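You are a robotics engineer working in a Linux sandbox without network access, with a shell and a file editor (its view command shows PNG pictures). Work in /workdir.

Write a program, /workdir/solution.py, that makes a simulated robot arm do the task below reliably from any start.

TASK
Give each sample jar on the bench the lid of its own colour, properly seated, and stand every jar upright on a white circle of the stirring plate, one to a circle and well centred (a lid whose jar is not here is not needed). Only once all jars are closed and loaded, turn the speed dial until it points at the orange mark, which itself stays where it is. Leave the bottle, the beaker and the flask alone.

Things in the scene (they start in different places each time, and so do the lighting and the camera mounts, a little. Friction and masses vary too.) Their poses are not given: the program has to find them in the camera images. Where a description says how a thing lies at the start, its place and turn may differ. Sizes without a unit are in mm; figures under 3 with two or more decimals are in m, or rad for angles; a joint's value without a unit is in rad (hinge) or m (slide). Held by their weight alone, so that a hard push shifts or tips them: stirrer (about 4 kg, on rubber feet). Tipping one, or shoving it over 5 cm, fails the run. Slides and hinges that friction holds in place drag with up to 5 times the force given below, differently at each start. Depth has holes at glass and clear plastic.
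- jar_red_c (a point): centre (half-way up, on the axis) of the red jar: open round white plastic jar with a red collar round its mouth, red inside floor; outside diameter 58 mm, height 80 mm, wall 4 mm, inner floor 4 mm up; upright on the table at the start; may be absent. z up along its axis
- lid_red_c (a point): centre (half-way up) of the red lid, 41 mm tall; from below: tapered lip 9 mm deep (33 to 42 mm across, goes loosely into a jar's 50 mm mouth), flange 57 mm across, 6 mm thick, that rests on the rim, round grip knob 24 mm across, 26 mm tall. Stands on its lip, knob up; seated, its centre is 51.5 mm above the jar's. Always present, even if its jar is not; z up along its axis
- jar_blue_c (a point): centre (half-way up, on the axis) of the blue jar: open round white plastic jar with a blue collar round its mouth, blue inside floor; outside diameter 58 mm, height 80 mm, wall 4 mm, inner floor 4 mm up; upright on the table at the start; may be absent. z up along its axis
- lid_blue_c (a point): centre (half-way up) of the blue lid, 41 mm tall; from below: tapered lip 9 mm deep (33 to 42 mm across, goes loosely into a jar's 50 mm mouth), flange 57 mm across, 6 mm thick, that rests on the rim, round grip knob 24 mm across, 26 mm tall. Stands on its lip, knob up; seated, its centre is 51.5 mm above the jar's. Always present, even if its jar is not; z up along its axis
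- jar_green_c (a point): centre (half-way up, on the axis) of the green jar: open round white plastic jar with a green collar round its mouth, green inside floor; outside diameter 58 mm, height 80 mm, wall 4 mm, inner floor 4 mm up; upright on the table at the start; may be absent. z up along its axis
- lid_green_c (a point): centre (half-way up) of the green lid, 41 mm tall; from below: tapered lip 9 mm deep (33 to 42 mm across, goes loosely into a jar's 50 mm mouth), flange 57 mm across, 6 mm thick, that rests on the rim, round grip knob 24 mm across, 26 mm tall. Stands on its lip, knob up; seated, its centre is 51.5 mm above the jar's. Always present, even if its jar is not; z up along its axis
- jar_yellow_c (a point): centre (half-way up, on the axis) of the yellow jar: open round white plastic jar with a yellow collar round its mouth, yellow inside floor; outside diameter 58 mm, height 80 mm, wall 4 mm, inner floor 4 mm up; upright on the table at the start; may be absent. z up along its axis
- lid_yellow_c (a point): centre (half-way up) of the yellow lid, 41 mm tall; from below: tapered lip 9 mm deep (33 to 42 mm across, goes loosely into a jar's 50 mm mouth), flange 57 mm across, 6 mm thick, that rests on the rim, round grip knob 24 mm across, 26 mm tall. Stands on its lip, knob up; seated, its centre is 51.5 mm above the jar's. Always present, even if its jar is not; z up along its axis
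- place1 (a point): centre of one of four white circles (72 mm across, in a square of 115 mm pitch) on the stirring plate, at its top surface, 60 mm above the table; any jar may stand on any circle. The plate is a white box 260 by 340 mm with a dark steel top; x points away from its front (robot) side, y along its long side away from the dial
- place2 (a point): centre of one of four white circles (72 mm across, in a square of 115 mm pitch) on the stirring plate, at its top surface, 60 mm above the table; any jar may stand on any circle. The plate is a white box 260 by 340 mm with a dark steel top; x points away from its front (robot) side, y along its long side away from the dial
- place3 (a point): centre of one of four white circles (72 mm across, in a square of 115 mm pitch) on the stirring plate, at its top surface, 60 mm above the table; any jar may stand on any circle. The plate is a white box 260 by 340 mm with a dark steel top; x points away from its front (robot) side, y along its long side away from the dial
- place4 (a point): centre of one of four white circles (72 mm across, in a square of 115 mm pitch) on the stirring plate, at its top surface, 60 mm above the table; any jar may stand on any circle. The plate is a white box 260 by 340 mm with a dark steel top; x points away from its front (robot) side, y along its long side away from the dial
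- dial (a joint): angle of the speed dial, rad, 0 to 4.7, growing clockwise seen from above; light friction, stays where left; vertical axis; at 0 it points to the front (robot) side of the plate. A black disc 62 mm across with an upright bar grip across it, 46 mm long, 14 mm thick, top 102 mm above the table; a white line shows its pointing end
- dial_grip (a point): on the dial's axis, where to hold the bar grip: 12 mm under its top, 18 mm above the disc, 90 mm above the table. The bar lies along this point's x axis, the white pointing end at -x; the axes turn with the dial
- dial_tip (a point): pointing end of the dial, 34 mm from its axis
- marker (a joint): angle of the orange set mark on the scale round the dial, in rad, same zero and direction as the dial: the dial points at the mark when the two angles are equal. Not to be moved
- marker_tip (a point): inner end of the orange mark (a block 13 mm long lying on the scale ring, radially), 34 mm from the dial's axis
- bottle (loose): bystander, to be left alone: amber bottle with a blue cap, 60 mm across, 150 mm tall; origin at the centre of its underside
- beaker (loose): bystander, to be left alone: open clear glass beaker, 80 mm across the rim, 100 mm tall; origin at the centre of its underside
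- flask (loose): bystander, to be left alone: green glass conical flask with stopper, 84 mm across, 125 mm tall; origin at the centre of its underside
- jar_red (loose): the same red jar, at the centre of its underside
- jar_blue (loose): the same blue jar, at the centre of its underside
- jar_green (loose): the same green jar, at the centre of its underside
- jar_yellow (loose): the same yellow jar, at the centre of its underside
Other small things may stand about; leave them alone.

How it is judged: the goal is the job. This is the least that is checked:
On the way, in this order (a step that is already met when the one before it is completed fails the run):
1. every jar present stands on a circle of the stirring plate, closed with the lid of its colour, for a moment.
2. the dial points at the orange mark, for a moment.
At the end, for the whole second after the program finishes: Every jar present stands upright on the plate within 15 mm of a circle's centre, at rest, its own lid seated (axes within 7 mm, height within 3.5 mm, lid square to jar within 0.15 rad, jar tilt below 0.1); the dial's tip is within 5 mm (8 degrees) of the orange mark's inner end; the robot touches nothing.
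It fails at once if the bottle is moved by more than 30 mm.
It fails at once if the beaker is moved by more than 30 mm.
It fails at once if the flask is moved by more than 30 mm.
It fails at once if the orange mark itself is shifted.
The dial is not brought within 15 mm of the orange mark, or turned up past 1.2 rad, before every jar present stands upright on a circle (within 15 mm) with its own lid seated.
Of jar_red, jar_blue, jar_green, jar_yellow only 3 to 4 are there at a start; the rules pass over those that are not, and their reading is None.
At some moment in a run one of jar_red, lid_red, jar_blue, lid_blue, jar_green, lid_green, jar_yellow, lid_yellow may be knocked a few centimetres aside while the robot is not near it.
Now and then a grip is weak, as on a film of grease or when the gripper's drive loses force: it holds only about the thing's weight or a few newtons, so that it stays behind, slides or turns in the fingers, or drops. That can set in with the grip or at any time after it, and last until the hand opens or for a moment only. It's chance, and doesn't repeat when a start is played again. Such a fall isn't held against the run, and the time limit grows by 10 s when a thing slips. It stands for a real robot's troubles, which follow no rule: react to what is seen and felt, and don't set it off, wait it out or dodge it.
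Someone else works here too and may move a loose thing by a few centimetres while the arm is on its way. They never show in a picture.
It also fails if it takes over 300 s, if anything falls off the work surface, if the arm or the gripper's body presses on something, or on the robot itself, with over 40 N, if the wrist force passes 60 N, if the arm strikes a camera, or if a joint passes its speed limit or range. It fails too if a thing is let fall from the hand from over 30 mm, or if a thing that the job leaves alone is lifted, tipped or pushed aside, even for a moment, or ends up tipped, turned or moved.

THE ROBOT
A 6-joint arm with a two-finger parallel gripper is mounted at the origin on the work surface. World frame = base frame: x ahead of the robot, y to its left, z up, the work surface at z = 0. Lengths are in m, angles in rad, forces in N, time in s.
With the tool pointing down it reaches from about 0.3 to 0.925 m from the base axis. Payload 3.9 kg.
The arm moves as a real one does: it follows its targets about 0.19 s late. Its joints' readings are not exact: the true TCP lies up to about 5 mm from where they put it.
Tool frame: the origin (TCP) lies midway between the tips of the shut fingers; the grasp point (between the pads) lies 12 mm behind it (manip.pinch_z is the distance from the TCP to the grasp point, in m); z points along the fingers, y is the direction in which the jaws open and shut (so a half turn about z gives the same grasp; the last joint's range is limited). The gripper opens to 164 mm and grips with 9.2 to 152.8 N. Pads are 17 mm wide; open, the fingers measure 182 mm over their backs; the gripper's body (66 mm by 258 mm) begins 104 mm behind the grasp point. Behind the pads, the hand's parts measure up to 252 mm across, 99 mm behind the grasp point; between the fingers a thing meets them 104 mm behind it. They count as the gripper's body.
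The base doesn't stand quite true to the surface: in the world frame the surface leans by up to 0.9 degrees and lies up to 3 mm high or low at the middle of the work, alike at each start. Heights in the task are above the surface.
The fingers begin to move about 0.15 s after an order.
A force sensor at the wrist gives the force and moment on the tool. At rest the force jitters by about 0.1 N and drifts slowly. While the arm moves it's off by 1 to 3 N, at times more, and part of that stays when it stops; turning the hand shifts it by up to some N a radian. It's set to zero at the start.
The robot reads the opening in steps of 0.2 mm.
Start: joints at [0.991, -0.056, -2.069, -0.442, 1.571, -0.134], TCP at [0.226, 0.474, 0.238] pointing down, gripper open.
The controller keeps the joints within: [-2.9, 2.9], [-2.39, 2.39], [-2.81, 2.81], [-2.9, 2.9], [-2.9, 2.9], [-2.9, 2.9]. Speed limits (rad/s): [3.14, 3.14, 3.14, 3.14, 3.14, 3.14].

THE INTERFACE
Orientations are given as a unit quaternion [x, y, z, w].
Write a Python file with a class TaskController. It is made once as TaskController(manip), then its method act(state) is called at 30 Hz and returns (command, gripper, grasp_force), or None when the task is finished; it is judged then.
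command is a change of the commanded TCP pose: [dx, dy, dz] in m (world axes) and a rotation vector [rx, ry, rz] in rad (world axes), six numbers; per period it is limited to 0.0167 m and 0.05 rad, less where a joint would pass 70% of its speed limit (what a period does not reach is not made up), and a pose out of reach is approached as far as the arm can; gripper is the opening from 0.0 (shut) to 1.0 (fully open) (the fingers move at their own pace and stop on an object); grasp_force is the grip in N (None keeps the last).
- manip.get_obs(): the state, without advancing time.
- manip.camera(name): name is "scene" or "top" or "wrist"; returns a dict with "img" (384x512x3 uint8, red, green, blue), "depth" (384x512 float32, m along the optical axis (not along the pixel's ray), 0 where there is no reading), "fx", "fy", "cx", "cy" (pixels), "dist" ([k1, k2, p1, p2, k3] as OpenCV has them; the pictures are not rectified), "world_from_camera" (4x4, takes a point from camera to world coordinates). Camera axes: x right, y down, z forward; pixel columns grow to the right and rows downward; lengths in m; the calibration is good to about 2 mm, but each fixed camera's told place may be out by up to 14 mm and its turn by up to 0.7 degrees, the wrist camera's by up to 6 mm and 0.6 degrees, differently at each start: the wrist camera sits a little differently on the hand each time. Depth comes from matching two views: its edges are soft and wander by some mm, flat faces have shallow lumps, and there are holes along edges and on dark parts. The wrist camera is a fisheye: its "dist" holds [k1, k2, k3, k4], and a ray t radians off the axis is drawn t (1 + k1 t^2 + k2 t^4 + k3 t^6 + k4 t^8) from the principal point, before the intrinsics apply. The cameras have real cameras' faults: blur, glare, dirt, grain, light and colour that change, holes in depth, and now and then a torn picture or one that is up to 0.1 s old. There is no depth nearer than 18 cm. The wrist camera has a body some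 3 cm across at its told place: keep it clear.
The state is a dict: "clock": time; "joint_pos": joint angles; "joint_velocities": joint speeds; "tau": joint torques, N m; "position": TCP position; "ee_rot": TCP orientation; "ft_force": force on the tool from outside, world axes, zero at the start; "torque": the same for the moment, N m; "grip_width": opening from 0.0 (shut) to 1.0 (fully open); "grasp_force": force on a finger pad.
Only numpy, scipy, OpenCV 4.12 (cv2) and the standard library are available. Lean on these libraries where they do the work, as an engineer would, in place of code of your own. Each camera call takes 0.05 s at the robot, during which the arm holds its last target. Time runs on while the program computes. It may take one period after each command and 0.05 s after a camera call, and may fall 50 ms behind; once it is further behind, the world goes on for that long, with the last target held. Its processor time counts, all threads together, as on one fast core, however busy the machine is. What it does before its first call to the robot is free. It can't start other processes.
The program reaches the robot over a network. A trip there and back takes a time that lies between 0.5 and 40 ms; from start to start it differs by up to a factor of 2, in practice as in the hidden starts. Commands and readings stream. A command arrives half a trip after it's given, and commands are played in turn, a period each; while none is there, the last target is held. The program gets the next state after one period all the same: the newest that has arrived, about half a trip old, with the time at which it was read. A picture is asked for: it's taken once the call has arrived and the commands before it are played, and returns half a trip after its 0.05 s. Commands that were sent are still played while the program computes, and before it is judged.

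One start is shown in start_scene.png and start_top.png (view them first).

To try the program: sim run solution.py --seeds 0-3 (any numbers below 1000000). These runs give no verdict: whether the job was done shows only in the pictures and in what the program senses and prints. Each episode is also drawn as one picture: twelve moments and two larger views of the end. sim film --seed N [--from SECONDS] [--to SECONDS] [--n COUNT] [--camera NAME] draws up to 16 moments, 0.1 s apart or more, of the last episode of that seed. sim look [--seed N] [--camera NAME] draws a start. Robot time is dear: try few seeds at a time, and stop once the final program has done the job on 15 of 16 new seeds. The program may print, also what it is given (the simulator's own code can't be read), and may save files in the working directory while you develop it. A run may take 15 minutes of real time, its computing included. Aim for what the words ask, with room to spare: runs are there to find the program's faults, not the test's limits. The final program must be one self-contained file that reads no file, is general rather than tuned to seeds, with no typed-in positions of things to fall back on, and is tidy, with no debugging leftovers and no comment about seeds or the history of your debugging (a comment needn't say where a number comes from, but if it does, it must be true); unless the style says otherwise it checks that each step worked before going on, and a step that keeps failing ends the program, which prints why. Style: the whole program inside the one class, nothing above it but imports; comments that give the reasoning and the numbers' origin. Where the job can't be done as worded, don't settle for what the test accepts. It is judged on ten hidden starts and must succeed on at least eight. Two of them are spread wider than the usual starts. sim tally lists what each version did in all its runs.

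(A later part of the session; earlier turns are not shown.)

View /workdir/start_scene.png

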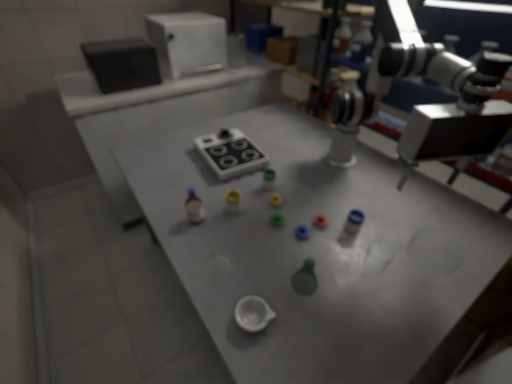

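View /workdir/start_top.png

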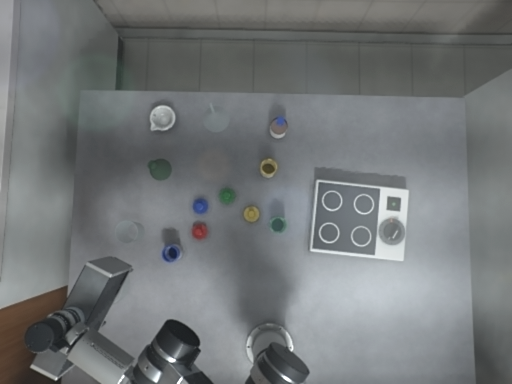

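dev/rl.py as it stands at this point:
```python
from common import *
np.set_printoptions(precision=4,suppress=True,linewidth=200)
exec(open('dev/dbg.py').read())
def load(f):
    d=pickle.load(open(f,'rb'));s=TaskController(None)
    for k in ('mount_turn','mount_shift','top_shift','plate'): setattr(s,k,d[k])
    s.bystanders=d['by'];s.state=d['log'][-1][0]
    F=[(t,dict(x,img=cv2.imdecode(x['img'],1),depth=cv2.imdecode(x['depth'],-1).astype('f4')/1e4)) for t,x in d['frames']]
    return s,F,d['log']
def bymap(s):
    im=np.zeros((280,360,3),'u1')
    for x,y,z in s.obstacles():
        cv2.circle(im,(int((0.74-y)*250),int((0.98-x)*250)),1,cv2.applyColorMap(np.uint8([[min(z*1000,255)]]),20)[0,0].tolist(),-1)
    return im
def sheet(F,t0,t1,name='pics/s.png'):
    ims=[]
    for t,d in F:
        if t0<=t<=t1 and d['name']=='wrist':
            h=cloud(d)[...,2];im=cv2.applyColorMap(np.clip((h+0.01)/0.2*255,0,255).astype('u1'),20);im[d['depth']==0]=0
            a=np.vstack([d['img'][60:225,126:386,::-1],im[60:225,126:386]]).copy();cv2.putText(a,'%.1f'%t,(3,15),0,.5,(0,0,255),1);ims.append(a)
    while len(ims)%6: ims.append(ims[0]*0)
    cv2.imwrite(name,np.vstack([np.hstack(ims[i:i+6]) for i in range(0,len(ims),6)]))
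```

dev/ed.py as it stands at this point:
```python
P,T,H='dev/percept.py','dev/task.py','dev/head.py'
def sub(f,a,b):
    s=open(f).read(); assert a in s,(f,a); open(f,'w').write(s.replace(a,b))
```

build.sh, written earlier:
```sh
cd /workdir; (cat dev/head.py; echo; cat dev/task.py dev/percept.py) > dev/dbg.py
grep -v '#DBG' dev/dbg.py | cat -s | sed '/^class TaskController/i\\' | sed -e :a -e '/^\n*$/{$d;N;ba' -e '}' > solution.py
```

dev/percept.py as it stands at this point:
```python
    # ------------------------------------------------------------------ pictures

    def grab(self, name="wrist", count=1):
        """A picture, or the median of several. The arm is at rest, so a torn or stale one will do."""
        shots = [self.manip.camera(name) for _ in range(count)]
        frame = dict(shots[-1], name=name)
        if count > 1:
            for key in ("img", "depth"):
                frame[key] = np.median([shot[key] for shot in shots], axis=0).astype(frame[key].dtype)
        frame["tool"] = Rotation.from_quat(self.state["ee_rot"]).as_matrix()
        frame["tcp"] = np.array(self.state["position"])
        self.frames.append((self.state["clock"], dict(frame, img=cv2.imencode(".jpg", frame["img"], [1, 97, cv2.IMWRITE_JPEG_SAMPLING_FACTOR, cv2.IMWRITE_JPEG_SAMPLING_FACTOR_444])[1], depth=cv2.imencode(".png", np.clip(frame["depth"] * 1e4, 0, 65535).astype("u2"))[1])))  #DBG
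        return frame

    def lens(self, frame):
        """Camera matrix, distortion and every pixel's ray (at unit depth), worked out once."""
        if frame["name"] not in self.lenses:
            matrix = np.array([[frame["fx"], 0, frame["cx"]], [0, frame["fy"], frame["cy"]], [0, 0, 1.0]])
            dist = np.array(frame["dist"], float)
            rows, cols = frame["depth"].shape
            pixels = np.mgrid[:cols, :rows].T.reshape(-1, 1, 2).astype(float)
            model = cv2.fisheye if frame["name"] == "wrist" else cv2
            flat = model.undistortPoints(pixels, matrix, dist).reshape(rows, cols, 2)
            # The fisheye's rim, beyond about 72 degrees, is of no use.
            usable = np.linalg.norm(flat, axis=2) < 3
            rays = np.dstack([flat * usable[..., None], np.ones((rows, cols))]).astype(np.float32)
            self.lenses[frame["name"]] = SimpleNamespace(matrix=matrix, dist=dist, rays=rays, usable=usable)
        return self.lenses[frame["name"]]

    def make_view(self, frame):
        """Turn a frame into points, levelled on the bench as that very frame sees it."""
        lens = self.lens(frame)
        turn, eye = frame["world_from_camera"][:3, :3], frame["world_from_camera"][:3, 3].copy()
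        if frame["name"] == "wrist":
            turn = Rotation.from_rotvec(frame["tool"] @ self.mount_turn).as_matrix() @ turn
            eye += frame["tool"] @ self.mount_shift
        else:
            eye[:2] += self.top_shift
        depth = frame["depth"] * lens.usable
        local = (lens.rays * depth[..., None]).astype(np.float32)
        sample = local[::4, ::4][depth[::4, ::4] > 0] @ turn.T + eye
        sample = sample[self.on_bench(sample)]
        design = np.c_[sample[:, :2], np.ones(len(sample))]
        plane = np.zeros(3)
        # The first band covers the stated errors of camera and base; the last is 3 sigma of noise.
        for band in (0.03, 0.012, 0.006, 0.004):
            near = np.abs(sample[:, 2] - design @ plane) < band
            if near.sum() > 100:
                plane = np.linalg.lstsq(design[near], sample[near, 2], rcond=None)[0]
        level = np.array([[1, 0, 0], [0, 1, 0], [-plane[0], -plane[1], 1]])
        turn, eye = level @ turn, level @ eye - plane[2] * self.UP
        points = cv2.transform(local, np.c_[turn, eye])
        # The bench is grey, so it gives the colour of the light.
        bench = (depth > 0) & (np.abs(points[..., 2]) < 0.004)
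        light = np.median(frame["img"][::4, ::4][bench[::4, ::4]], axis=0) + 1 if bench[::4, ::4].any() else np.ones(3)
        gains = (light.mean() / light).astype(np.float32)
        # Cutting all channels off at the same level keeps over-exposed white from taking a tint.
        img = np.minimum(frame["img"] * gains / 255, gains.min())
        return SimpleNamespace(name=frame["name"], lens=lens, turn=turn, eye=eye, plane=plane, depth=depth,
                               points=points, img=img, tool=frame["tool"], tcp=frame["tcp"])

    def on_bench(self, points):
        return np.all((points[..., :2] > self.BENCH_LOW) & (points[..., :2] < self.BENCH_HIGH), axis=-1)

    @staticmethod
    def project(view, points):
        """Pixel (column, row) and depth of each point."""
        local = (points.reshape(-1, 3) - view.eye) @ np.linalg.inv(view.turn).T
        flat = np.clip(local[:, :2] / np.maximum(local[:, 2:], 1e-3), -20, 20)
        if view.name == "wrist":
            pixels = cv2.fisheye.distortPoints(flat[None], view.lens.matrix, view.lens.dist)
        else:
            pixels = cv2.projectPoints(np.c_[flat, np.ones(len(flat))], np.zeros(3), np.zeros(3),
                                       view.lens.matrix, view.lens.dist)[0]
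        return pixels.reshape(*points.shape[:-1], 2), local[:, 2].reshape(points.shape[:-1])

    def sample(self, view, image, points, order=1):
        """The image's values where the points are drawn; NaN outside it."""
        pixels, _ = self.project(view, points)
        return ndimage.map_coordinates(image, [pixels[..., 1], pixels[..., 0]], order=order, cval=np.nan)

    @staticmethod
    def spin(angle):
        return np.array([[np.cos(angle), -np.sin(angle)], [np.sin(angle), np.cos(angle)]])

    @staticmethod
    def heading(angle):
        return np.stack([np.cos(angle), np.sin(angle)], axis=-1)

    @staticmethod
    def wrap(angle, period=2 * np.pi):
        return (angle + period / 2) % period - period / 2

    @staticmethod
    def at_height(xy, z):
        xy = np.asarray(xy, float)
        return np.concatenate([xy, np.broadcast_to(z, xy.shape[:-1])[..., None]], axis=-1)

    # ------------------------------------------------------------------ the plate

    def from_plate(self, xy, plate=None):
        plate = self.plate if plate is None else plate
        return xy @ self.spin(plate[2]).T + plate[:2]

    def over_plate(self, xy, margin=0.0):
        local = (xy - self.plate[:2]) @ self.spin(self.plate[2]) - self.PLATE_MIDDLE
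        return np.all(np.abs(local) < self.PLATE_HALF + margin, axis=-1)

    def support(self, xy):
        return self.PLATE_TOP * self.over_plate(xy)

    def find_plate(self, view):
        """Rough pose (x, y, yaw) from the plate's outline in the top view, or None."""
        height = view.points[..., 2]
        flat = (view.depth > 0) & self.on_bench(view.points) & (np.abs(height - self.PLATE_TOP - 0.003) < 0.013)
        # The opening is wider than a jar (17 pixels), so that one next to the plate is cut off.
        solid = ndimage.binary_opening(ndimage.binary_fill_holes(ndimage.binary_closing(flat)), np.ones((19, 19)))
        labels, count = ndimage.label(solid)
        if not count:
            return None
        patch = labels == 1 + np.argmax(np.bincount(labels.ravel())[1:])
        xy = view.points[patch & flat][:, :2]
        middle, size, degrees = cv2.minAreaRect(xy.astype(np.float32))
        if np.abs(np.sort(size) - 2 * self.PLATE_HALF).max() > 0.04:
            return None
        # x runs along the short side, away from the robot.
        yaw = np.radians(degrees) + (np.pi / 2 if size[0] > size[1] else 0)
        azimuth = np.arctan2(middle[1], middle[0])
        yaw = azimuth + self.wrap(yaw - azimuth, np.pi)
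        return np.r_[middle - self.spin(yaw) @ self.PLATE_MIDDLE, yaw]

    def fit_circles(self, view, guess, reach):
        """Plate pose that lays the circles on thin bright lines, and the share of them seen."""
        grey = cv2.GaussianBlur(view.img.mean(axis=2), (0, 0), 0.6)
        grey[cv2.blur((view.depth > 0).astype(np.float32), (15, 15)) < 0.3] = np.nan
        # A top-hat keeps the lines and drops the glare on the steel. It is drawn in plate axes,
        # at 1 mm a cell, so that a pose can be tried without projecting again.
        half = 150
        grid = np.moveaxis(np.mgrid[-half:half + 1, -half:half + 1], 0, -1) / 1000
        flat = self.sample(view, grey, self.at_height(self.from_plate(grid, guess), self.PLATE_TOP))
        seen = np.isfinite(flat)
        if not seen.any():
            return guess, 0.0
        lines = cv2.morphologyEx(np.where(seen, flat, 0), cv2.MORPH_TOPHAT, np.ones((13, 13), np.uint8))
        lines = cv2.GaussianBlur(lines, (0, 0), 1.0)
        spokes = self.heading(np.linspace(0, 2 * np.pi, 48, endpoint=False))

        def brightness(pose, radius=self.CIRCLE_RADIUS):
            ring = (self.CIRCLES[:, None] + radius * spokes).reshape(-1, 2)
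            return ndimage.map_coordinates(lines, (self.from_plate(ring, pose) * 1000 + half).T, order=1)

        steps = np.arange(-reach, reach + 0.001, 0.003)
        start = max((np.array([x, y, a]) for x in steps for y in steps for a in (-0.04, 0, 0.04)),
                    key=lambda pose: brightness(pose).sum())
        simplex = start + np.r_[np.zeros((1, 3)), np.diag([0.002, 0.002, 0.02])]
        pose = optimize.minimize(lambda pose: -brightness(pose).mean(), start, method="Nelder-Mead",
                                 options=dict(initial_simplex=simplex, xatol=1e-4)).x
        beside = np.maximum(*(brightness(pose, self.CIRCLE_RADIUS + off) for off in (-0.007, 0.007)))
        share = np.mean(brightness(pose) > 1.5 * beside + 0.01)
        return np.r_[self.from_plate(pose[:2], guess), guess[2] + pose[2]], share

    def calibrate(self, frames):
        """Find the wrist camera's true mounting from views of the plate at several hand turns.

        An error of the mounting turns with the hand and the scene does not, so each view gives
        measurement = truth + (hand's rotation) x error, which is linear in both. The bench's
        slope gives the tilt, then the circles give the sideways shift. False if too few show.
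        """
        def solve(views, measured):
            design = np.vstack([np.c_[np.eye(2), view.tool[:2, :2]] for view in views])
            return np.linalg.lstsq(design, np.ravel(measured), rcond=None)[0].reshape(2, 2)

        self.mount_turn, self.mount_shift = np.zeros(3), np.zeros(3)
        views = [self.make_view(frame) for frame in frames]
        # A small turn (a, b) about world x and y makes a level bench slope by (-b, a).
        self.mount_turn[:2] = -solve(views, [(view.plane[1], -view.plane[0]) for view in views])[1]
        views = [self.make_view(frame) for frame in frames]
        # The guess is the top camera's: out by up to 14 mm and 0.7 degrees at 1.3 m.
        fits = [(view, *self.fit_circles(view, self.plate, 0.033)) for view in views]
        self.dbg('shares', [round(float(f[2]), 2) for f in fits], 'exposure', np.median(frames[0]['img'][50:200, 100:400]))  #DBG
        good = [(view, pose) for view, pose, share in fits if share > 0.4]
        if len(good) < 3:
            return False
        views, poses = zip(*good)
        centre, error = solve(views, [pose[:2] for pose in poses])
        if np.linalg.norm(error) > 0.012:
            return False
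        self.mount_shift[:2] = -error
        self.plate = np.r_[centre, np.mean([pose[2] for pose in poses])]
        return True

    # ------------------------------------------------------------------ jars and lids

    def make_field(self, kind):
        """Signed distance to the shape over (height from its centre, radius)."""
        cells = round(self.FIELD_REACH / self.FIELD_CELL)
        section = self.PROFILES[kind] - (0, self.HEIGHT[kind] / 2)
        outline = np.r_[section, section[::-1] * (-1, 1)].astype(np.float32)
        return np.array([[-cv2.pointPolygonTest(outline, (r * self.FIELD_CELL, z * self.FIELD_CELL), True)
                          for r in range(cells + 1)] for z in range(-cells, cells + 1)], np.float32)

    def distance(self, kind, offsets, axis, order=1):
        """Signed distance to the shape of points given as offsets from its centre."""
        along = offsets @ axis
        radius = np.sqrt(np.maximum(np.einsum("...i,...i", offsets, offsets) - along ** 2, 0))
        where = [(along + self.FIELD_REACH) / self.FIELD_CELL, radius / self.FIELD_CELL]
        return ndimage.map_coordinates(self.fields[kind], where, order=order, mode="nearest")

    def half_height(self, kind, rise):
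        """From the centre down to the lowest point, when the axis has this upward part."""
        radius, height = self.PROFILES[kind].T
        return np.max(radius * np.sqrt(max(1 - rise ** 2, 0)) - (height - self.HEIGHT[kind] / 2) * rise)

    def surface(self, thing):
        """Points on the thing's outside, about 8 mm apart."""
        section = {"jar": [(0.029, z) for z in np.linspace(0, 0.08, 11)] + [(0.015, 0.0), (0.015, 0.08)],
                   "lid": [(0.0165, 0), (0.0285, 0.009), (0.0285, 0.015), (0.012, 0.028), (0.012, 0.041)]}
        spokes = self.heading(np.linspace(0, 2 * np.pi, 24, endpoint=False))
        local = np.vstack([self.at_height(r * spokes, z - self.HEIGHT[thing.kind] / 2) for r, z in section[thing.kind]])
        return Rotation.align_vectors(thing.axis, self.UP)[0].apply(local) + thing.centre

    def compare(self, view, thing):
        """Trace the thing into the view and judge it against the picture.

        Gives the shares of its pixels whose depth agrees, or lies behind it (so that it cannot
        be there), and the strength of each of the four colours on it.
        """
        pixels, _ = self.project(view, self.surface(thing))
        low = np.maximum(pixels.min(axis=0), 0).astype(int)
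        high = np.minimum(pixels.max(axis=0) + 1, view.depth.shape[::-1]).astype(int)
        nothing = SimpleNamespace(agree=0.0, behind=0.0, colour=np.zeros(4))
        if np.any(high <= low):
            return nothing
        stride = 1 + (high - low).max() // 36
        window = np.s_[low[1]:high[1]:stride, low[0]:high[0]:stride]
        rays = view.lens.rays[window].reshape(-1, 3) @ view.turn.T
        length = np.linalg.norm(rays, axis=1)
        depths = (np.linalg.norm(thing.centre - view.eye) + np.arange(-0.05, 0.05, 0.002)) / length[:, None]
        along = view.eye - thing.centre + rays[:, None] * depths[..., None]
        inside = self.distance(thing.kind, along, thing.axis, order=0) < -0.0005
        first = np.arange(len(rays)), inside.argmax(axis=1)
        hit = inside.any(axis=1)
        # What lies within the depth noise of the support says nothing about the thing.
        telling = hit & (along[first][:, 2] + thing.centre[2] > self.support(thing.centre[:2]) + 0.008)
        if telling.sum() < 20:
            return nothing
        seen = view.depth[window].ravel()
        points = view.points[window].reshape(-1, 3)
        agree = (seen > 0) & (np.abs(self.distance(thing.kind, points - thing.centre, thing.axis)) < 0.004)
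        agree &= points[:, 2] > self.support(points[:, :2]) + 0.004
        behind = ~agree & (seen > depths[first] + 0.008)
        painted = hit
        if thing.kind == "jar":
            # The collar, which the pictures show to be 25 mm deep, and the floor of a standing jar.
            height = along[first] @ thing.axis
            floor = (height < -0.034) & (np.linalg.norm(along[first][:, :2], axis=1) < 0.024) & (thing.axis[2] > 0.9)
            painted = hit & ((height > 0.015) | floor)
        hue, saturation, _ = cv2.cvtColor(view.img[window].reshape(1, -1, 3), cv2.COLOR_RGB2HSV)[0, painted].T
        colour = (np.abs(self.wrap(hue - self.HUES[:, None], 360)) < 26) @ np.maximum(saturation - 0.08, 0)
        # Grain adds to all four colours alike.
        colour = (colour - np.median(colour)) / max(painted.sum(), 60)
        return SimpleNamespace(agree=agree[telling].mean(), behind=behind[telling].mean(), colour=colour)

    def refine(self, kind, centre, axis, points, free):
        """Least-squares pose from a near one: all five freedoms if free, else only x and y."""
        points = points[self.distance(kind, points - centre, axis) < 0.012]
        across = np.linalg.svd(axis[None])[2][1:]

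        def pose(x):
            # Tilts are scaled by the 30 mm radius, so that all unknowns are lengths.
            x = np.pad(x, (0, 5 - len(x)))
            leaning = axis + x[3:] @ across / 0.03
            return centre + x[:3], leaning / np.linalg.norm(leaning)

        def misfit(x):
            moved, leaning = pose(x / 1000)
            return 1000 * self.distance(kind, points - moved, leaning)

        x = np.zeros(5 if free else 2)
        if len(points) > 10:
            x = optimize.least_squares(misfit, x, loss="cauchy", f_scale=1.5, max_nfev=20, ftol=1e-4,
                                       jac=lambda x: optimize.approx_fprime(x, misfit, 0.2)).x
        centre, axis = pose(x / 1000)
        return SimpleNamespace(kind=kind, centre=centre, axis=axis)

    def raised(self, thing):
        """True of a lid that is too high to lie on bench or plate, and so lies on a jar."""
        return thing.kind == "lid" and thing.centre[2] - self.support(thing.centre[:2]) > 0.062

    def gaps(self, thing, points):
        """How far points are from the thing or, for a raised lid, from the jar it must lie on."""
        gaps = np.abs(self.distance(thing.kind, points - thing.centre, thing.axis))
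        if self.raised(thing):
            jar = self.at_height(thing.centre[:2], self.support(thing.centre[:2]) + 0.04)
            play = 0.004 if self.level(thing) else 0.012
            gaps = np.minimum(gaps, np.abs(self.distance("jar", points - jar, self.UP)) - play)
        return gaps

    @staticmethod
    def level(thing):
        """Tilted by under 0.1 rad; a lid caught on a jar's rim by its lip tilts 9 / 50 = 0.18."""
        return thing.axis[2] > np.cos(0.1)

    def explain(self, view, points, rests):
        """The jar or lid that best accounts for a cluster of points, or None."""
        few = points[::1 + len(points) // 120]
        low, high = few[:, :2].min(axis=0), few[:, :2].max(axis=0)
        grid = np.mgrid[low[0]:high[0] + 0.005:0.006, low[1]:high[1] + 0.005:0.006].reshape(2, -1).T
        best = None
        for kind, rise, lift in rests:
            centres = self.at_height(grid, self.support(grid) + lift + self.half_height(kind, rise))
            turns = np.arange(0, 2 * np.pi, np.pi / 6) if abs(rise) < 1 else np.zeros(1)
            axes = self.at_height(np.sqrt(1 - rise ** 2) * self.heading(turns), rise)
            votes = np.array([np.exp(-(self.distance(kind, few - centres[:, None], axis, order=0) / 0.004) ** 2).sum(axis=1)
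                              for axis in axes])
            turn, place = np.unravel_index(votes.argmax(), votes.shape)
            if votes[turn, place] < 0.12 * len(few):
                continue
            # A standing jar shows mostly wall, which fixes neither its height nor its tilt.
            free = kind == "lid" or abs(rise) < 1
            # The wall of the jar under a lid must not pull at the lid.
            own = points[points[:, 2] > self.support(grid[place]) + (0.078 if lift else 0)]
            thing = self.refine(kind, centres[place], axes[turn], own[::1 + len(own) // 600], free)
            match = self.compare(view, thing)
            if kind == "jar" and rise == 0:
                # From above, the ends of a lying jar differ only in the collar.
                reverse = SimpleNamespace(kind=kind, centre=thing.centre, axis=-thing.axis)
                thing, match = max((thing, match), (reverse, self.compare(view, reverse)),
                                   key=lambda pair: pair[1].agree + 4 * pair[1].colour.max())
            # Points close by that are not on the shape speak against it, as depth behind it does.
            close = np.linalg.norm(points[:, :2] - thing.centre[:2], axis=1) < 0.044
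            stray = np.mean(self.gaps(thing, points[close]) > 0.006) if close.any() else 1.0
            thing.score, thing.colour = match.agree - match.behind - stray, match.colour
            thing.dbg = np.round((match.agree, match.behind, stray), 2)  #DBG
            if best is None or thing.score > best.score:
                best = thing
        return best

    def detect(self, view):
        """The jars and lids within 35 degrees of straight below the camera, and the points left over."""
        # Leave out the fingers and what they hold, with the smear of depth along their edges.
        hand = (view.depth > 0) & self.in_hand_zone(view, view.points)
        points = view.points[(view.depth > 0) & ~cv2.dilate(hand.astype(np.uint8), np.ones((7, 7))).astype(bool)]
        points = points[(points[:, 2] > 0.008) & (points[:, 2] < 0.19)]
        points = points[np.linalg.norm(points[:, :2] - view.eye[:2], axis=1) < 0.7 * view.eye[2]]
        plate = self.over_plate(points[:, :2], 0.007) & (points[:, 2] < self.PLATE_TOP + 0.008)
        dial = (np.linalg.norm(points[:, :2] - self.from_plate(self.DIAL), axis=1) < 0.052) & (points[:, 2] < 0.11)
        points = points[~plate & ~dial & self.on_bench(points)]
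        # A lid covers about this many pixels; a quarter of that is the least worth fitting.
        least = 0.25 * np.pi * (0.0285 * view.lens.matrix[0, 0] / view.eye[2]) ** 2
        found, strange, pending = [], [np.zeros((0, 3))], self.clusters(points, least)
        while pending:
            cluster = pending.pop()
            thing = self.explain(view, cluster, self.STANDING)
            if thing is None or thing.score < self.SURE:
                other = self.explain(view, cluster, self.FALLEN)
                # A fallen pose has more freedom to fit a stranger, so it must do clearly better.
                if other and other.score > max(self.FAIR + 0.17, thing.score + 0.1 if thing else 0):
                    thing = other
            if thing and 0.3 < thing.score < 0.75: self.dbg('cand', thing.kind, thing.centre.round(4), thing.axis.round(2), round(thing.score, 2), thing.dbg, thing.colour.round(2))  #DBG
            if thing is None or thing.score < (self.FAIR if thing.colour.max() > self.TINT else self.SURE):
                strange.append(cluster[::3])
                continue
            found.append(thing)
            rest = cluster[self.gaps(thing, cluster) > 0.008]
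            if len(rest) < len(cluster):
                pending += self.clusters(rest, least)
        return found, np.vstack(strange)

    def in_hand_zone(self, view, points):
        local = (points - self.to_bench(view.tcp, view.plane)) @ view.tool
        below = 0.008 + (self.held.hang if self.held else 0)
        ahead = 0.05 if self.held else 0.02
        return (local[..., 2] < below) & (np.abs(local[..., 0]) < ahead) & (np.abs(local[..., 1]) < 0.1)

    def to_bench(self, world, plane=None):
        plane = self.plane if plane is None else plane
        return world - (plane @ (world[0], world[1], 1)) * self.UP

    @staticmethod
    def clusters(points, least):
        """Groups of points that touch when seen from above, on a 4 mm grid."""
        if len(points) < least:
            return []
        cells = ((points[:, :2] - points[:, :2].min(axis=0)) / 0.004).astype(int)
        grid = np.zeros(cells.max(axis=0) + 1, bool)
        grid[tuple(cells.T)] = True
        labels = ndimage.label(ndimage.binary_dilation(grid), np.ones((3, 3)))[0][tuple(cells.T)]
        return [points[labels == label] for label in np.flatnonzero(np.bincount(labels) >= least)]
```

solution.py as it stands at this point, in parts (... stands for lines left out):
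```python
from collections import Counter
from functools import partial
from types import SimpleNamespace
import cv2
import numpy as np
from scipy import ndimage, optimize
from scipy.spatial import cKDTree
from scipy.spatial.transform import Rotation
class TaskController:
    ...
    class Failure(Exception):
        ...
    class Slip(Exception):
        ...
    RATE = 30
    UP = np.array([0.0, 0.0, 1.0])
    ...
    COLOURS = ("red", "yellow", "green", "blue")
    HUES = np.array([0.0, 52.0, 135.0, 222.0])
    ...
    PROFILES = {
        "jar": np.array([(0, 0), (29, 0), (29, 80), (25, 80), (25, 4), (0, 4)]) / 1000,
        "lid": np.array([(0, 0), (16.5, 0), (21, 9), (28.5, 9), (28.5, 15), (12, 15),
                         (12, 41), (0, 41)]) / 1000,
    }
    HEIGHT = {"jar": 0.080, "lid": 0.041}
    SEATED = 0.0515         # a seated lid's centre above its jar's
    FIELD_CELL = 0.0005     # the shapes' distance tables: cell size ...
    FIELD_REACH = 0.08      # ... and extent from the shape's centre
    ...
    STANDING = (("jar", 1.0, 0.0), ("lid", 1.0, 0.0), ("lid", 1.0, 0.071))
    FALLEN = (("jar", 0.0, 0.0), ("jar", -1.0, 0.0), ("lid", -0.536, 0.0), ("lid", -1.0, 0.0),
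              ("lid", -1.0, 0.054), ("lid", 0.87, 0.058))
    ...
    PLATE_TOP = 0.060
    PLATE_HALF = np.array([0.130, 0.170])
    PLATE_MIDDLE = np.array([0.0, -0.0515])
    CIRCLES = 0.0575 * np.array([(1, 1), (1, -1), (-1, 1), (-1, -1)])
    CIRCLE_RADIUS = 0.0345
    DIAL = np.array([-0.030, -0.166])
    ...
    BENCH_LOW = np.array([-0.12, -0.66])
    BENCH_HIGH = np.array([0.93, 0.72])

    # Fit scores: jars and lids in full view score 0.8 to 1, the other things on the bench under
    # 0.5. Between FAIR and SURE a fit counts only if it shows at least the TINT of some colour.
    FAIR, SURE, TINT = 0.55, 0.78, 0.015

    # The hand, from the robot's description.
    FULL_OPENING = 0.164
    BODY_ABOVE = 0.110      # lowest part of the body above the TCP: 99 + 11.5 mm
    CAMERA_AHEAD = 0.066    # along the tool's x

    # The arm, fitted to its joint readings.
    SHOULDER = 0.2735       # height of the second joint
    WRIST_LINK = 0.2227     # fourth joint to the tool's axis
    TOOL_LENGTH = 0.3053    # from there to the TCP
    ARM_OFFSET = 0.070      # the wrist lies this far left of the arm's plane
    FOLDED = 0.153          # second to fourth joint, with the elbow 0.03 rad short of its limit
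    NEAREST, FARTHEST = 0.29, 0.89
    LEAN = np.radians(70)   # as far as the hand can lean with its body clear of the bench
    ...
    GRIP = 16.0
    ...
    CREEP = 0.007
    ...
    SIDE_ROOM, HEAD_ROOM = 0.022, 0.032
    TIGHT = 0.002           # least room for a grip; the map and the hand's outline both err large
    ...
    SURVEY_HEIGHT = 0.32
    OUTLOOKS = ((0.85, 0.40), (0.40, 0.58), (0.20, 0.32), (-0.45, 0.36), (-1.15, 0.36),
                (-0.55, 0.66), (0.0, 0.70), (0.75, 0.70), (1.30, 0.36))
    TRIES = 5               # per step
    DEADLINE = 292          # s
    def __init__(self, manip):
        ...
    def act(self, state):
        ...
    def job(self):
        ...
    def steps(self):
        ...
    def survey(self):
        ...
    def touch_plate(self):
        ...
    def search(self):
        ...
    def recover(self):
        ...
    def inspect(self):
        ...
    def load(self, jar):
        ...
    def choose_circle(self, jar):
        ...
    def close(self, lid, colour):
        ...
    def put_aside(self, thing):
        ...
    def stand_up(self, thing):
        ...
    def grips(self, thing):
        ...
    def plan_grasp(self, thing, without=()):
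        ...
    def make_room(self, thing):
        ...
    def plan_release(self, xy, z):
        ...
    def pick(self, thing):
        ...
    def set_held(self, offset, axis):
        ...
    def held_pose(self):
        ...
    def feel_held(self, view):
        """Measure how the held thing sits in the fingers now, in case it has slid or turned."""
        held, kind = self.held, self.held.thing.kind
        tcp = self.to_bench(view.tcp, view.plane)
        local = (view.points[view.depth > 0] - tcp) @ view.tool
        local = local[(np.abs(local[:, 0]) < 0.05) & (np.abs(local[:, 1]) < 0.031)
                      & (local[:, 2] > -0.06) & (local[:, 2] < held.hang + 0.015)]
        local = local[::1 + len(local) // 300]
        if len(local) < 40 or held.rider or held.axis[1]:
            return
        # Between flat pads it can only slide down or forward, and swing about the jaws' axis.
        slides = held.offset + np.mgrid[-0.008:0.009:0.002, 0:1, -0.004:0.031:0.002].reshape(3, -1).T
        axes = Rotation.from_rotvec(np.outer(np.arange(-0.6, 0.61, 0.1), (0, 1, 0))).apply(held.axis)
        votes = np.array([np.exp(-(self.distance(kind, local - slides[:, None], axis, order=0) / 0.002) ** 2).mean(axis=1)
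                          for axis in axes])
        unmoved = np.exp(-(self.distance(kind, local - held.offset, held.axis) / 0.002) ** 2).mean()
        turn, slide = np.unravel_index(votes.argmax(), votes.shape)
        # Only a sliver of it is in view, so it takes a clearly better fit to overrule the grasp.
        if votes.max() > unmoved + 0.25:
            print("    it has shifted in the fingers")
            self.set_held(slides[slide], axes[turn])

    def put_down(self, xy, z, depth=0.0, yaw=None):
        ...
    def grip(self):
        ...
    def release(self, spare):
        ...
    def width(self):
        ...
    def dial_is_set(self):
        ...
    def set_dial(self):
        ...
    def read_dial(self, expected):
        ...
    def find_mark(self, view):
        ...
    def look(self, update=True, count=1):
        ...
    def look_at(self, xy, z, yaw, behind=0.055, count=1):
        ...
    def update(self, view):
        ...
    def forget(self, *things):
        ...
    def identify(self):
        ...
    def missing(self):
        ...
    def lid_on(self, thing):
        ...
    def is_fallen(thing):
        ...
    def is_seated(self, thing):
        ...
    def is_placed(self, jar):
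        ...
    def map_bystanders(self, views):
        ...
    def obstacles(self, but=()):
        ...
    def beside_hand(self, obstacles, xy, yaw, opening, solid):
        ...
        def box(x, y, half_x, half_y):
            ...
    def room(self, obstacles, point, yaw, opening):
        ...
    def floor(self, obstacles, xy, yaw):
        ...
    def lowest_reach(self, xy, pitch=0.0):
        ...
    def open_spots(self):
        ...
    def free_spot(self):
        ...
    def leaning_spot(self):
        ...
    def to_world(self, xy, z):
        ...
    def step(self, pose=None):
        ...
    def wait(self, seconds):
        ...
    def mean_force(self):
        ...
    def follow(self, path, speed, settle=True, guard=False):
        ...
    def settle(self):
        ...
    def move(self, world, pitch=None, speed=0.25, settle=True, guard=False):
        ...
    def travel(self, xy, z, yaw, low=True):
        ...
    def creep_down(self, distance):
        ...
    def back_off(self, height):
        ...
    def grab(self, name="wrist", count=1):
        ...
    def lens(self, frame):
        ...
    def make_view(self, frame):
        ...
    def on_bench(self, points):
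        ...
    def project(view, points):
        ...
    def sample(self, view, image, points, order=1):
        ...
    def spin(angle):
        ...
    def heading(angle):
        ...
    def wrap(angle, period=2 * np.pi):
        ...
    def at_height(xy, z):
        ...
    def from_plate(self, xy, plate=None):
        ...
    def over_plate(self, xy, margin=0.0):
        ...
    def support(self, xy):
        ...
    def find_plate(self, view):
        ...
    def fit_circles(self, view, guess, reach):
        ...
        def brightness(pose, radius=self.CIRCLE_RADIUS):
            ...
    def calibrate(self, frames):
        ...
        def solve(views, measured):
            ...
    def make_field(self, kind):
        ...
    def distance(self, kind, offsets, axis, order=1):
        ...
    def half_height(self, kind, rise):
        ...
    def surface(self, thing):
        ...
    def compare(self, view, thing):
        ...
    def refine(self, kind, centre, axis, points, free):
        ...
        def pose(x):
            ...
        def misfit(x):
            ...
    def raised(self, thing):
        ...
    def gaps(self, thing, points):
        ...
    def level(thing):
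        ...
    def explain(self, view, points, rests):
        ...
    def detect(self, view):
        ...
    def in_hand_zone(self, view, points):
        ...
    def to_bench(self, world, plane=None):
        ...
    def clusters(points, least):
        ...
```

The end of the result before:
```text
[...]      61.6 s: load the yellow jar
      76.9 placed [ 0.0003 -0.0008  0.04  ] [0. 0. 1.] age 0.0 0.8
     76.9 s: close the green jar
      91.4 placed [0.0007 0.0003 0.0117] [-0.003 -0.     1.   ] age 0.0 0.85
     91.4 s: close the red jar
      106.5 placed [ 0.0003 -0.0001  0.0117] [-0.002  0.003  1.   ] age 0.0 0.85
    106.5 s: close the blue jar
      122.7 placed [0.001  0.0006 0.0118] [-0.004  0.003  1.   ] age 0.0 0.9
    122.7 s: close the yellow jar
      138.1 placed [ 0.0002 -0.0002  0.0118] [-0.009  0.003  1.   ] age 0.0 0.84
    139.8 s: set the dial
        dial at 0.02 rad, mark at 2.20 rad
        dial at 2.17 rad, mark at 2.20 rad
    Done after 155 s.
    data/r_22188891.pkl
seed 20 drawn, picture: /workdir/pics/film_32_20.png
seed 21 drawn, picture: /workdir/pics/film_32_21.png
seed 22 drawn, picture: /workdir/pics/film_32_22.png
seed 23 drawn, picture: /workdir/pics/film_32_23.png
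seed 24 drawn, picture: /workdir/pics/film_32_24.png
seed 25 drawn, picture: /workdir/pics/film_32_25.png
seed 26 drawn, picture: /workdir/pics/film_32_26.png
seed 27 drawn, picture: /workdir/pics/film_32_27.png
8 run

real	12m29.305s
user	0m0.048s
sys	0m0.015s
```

```bash
cd /workdir; sed -n '/^seed 20: /,/^seed 21/p' out2.txt | awk '($1>50 && $1<67) || ($1>83 && $1<86)' | cut -c1-180; cat out*.txt o_*.txt | grep " held " | awk '$7-$5>0.1' ; grep -h " down " out2.txt | awk '{print $4}' | sort -g | sed -n '1,3p;$p'; python3 - <<'E'
import sys;sys.path.insert(0,'dev')
from rl import *
s,F,L=load('data/r_22143636.pkl');sheet([f for f in F if 55<f[0]<64 or 84<f[0]<85.5],0,300)
for st,p,h in L:
    if 61.3<st['clock']<62.8: print('%.2f'%st['clock'],p[2].round(4),st['position'][2].round(4),st['ft_force'].round(1),round(st['grasp_force'],1))
E
```

View /workdir/pics/s.png

```text
      53.0 grasp [0.5977 0.3635 0.04  ] [0. 0. 1.] 0.86 yaw 0.55 open 0.086 room 0.030
      55.9 width 0.0587 force 16.0 [ 0.3104 -0.0652  0.0913]
      56.9 held 240 unmoved 0.87 best 0.86 [0. 0. 0.] 0.0 16.0
      61.7 held 238 unmoved 0.73 best 0.84 [0.    0.    0.006] 0.0 16.0
      63.5 unsettled [ 0.0019 -0.001   0.0025] 0.006615524802589311 [-0.5586  0.219  -2.2    -0.8548  1.5708 -0.1267] [-0.0002 -0.0007 -0.0001 -0.0007  0.0004 -0.0003] [-1.6392  1.
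      64.5 down gap 0.0055
      66.6 cand lid [0.5097 0.0317 0.0204] [0.03 0.01 1.  ] 0.6 [0.61 0.   0.  ] [-0.01  0.33 -0.01  0.01]
      66.6 placed [-0.0001 -0.0004  0.04  ] [0. 0. 1.] age 0.0 0.81
     66.6 s: close the red jar
      84.1 cand jar [ 0.7633 -0.0143  0.04  ] [0. 0. 1.] 0.6 [0.6 0.  0. ] [ 0.05  0.   -0.   -0.  ]
      84.1 new jar [ 0.7633 -0.0143  0.04  ] [0. 0. 1.] 0.6 [ 0.05  0.   -0.   -0.  ]
      84.1 grasp [0.5108 0.0342 0.0202] [-0.01  0.    1.  ] 0.94 yaw 0.07 open 0.052 room 1.000
      53.7 held 289 unmoved 0.69 best 0.83 [-0.002  0.     0.   ] 0.0 16.0
      57.2 held 289 unmoved 0.70 best 0.80 [-0.002  0.     0.   ] 0.0 16.0
      112.0 held 264 unmoved 0.35 best 0.67 [-0.002  0.     0.004] 0.0 16.0
      61.7 held 238 unmoved 0.73 best 0.84 [0.    0.    0.006] 0.0 16.0
      59.9 held 229 unmoved 0.70 best 0.83 [-0.004  0.     0.   ] 0.0 10.1
      26.1 held 256 unmoved 0.73 best 0.85 [-0.004  0.     0.   ] 0.0 15.7
      25.5 held 282 unmoved 0.69 best 0.80 [-0.004  0.     0.   ] 0.0 15.8
      29.0 held 279 unmoved 0.67 best 0.83 [-0.002  0.     0.   ] 0.0 15.8
      39.6 held 260 unmoved 0.71 best 0.81 [-0.004  0.     0.   ] 0.0 15.5
-0.0050
-0.0049
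-0.0010
0.0055
61.33 0.1428 0.1433 [ 1.5 -0.3 -2.5] 16.0
61.37 0.1428 0.1433 [ 2.5 -1.3 -1.2] 16.0
61.40 0.1428 0.1432 [ 2.9 -0.7 -1.1] 16.0
61.43 0.1428 0.1432 [ 2.4 -1.6 -1.3] 16.0
61.47 0.1428 0.1431 [ 2.1 -1.4 -1.3] 16.0
61.50 0.1428 0.1431 [ 2.  -0.6 -1. ] 16.0
61.53 0.1428 0.143 [ 1.4 -0.4 -1.7] 16.0
61.57 0.1428 0.143 [ 1.2 -0.1 -1.9] 16.0
61.60 0.1428 0.143 [ 0.6 -0.3 -1.6] 16.0
61.63 0.1428 0.143 [ 0.5 -0.3 -1.7] 16.0
61.67 0.1428 0.1431 [ 0.7 -0.5 -1.3] 16.0
61.70 0.1428 0.1431 [ 0.4 -0.6 -1.4] 16.0
61.73 0.1428 0.1431 [ 0.6 -0.4 -1.3] 16.0
61.84 0.1428 0.1431 [ 0.5 -0.3 -1.3] 16.0
61.88 0.1427 0.1432 [ 0.5 -0.3 -1.3] 16.0
61.91 0.1423 0.1432 [ 0.6 -0.2 -1.3] 16.0
61.94 0.1416 0.1431 [ 0.5 -0.2 -1.2] 16.0
61.98 0.1404 0.1431 [ 0.7 -0.4 -1.1] 16.0
62.01 0.1387 0.1429 [ 0.7 -0.  -0.8] 16.0
62.04 0.1366 0.1427 [ 0.4  0.1 -1.3] 16.0
62.08 0.134 0.1425 [ 0.6  0.  -1.4] 16.0
62.11 0.131 0.1421 [ 1.4 -0.3 -0.7] 16.0
62.14 0.1278 0.1413 [ 0.8 -0.4 -0.4] 16.0
62.17 0.1247 0.14 [ 0.3  0.4 -0.7] 16.0
62.21 0.1218 0.1381 [ 0.3 -0.9 -0.8] 16.0
62.24 0.1193 0.1358 [ 0.6 -0.5 -1.2] 16.0
62.27 0.1172 0.1333 [ 0.7 -0.5 -1.6] 16.0
62.31 0.1156 0.1306 [ 1.   0.1 -1.4] 16.0
62.34 0.1145 0.1278 [ 0.7  0.1 -1.5] 16.0
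62.38 0.1138 0.1252 [ 0.7 -0.1 -1.4] 16.0
62.41 0.1135 0.1227 [ 1.  -0.6 -1.4] 16.0
62.44 0.1134 0.1206 [ 0.1 -0.1 -2. ] 16.0
62.48 0.1134 0.1188 [ 1.1 -0.4 -1.6] 16.0
62.51 0.1134 0.1174 [ 1.  -0.2 -2.1] 16.0
62.54 0.1134 0.1163 [ 0.7 -0.4 -1.7] 16.0
62.58 0.1134 0.116 [-0.8  0.7  8.5] 16.0
62.61 0.1134 0.116 [-0.5  0.6  8.3] 16.0
62.64 0.1134 0.1159 [-1.2  0.7 10.5] 16.0
62.67 0.1134 0.1159 [-1.4  0.9 11.6] 16.0
62.71 0.1134 0.1159 [-1.4  1.2 12.1] 16.0
62.74 0.1134 0.1159 [-1.4  1.2 12.6] 16.0
62.77 0.1134 0.1159 [-1.4  1.2 13. ] 16.0
```

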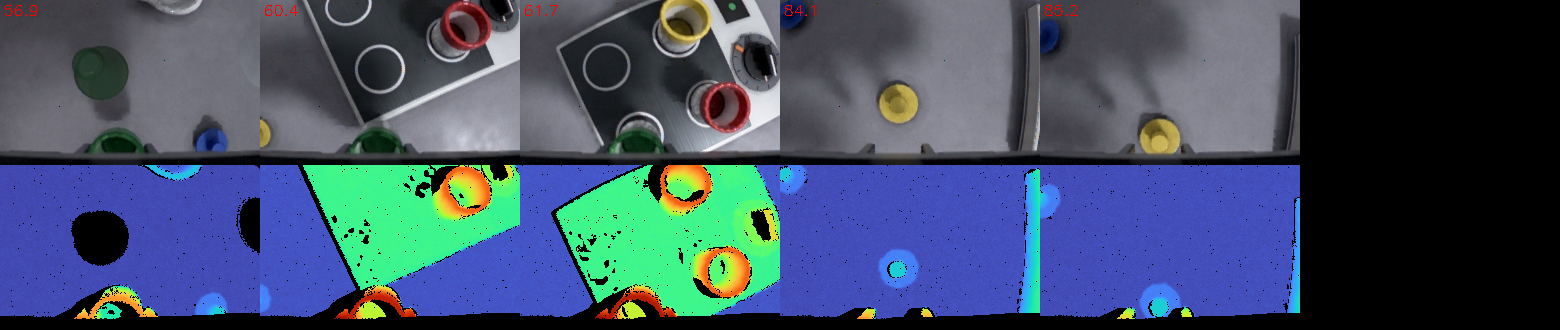

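```bash
cd /workdir; python3 - <<'E'
import sys;sys.path.insert(0,'dev')
from ed import *
sub(T,'''        if votes.max() > unmoved + 0.25:
            print("    it has shifted in the fingers")
''','''        if votes.max() > max(unmoved + 0.08, 0.4):
            if np.linalg.norm(slides[slide] - held.offset) > 0.005 or axes[turn] @ held.axis < np.cos(0.15):
                print("    it has shifted in the fingers")
''')
sub(P,'''            thing.dbg =''','''            if kind == "jar" and rise == 1:
                # The bottle's label fits a jar's wall just as well, but has no rim on top.
                rim = np.mean(points[close, 2] > thing.centre[2] + 0.032) if close.any() else 0.0
                thing.rim = rim  #DBG
                thing.score *= min(rim / self.RIM, 1.0)
            thing.dbg =''')
sub(H,"    # The hand, from","    RIM = 0.0001\n\n    # The hand, from")
E
sh dev/build.sh; cat > dev/t2.py <<'E'
from rl import *
from multiprocessing import Pool
def go(f):
    s,F,L=load(f);s.dbg=lambda *a:0;s.FAIR=0.3;s.SURE=0.3;s.FALLEN=();out=[]
    by=s.bystanders[s.bystanders[:,2]>0.13]
    for t,x in F:
        if x['name']!='wrist':continue
        for th in s.detect(s.make_view(x))[0]:
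            if th.kind=='jar': out.append((np.linalg.norm(by[:,:2]-th.centre[:2],axis=1).min()<0.015,th.score,th.rim,th.colour.max()))
    return out
o=np.array(sum(Pool(4).map(go,sorted(glob.glob('data/r_221*'))),[]))
b=o[:,0]>0
print('bottle',b.sum(),o[b,1:].max(0));g=~b&(o[:,1]>0.55)
print('jars',g.sum(),np.percentile(o[g,1:],[0,0.5,2,10,50],axis=0))
E
OMP_NUM_THREADS=1 OPENBLAS_NUM_THREADS=1 python3 dev/t2.py
```

```text
bottle 28 [0.4886 0.0836 0.1382]
jars 564 [[0.5519 0.0791 0.0108]
 [0.5608 0.1545 0.0258]
 [0.5735 0.1735 0.0512]
 [0.7007 0.2125 0.151 ]
 [0.8717 0.3359 0.3731]]
```

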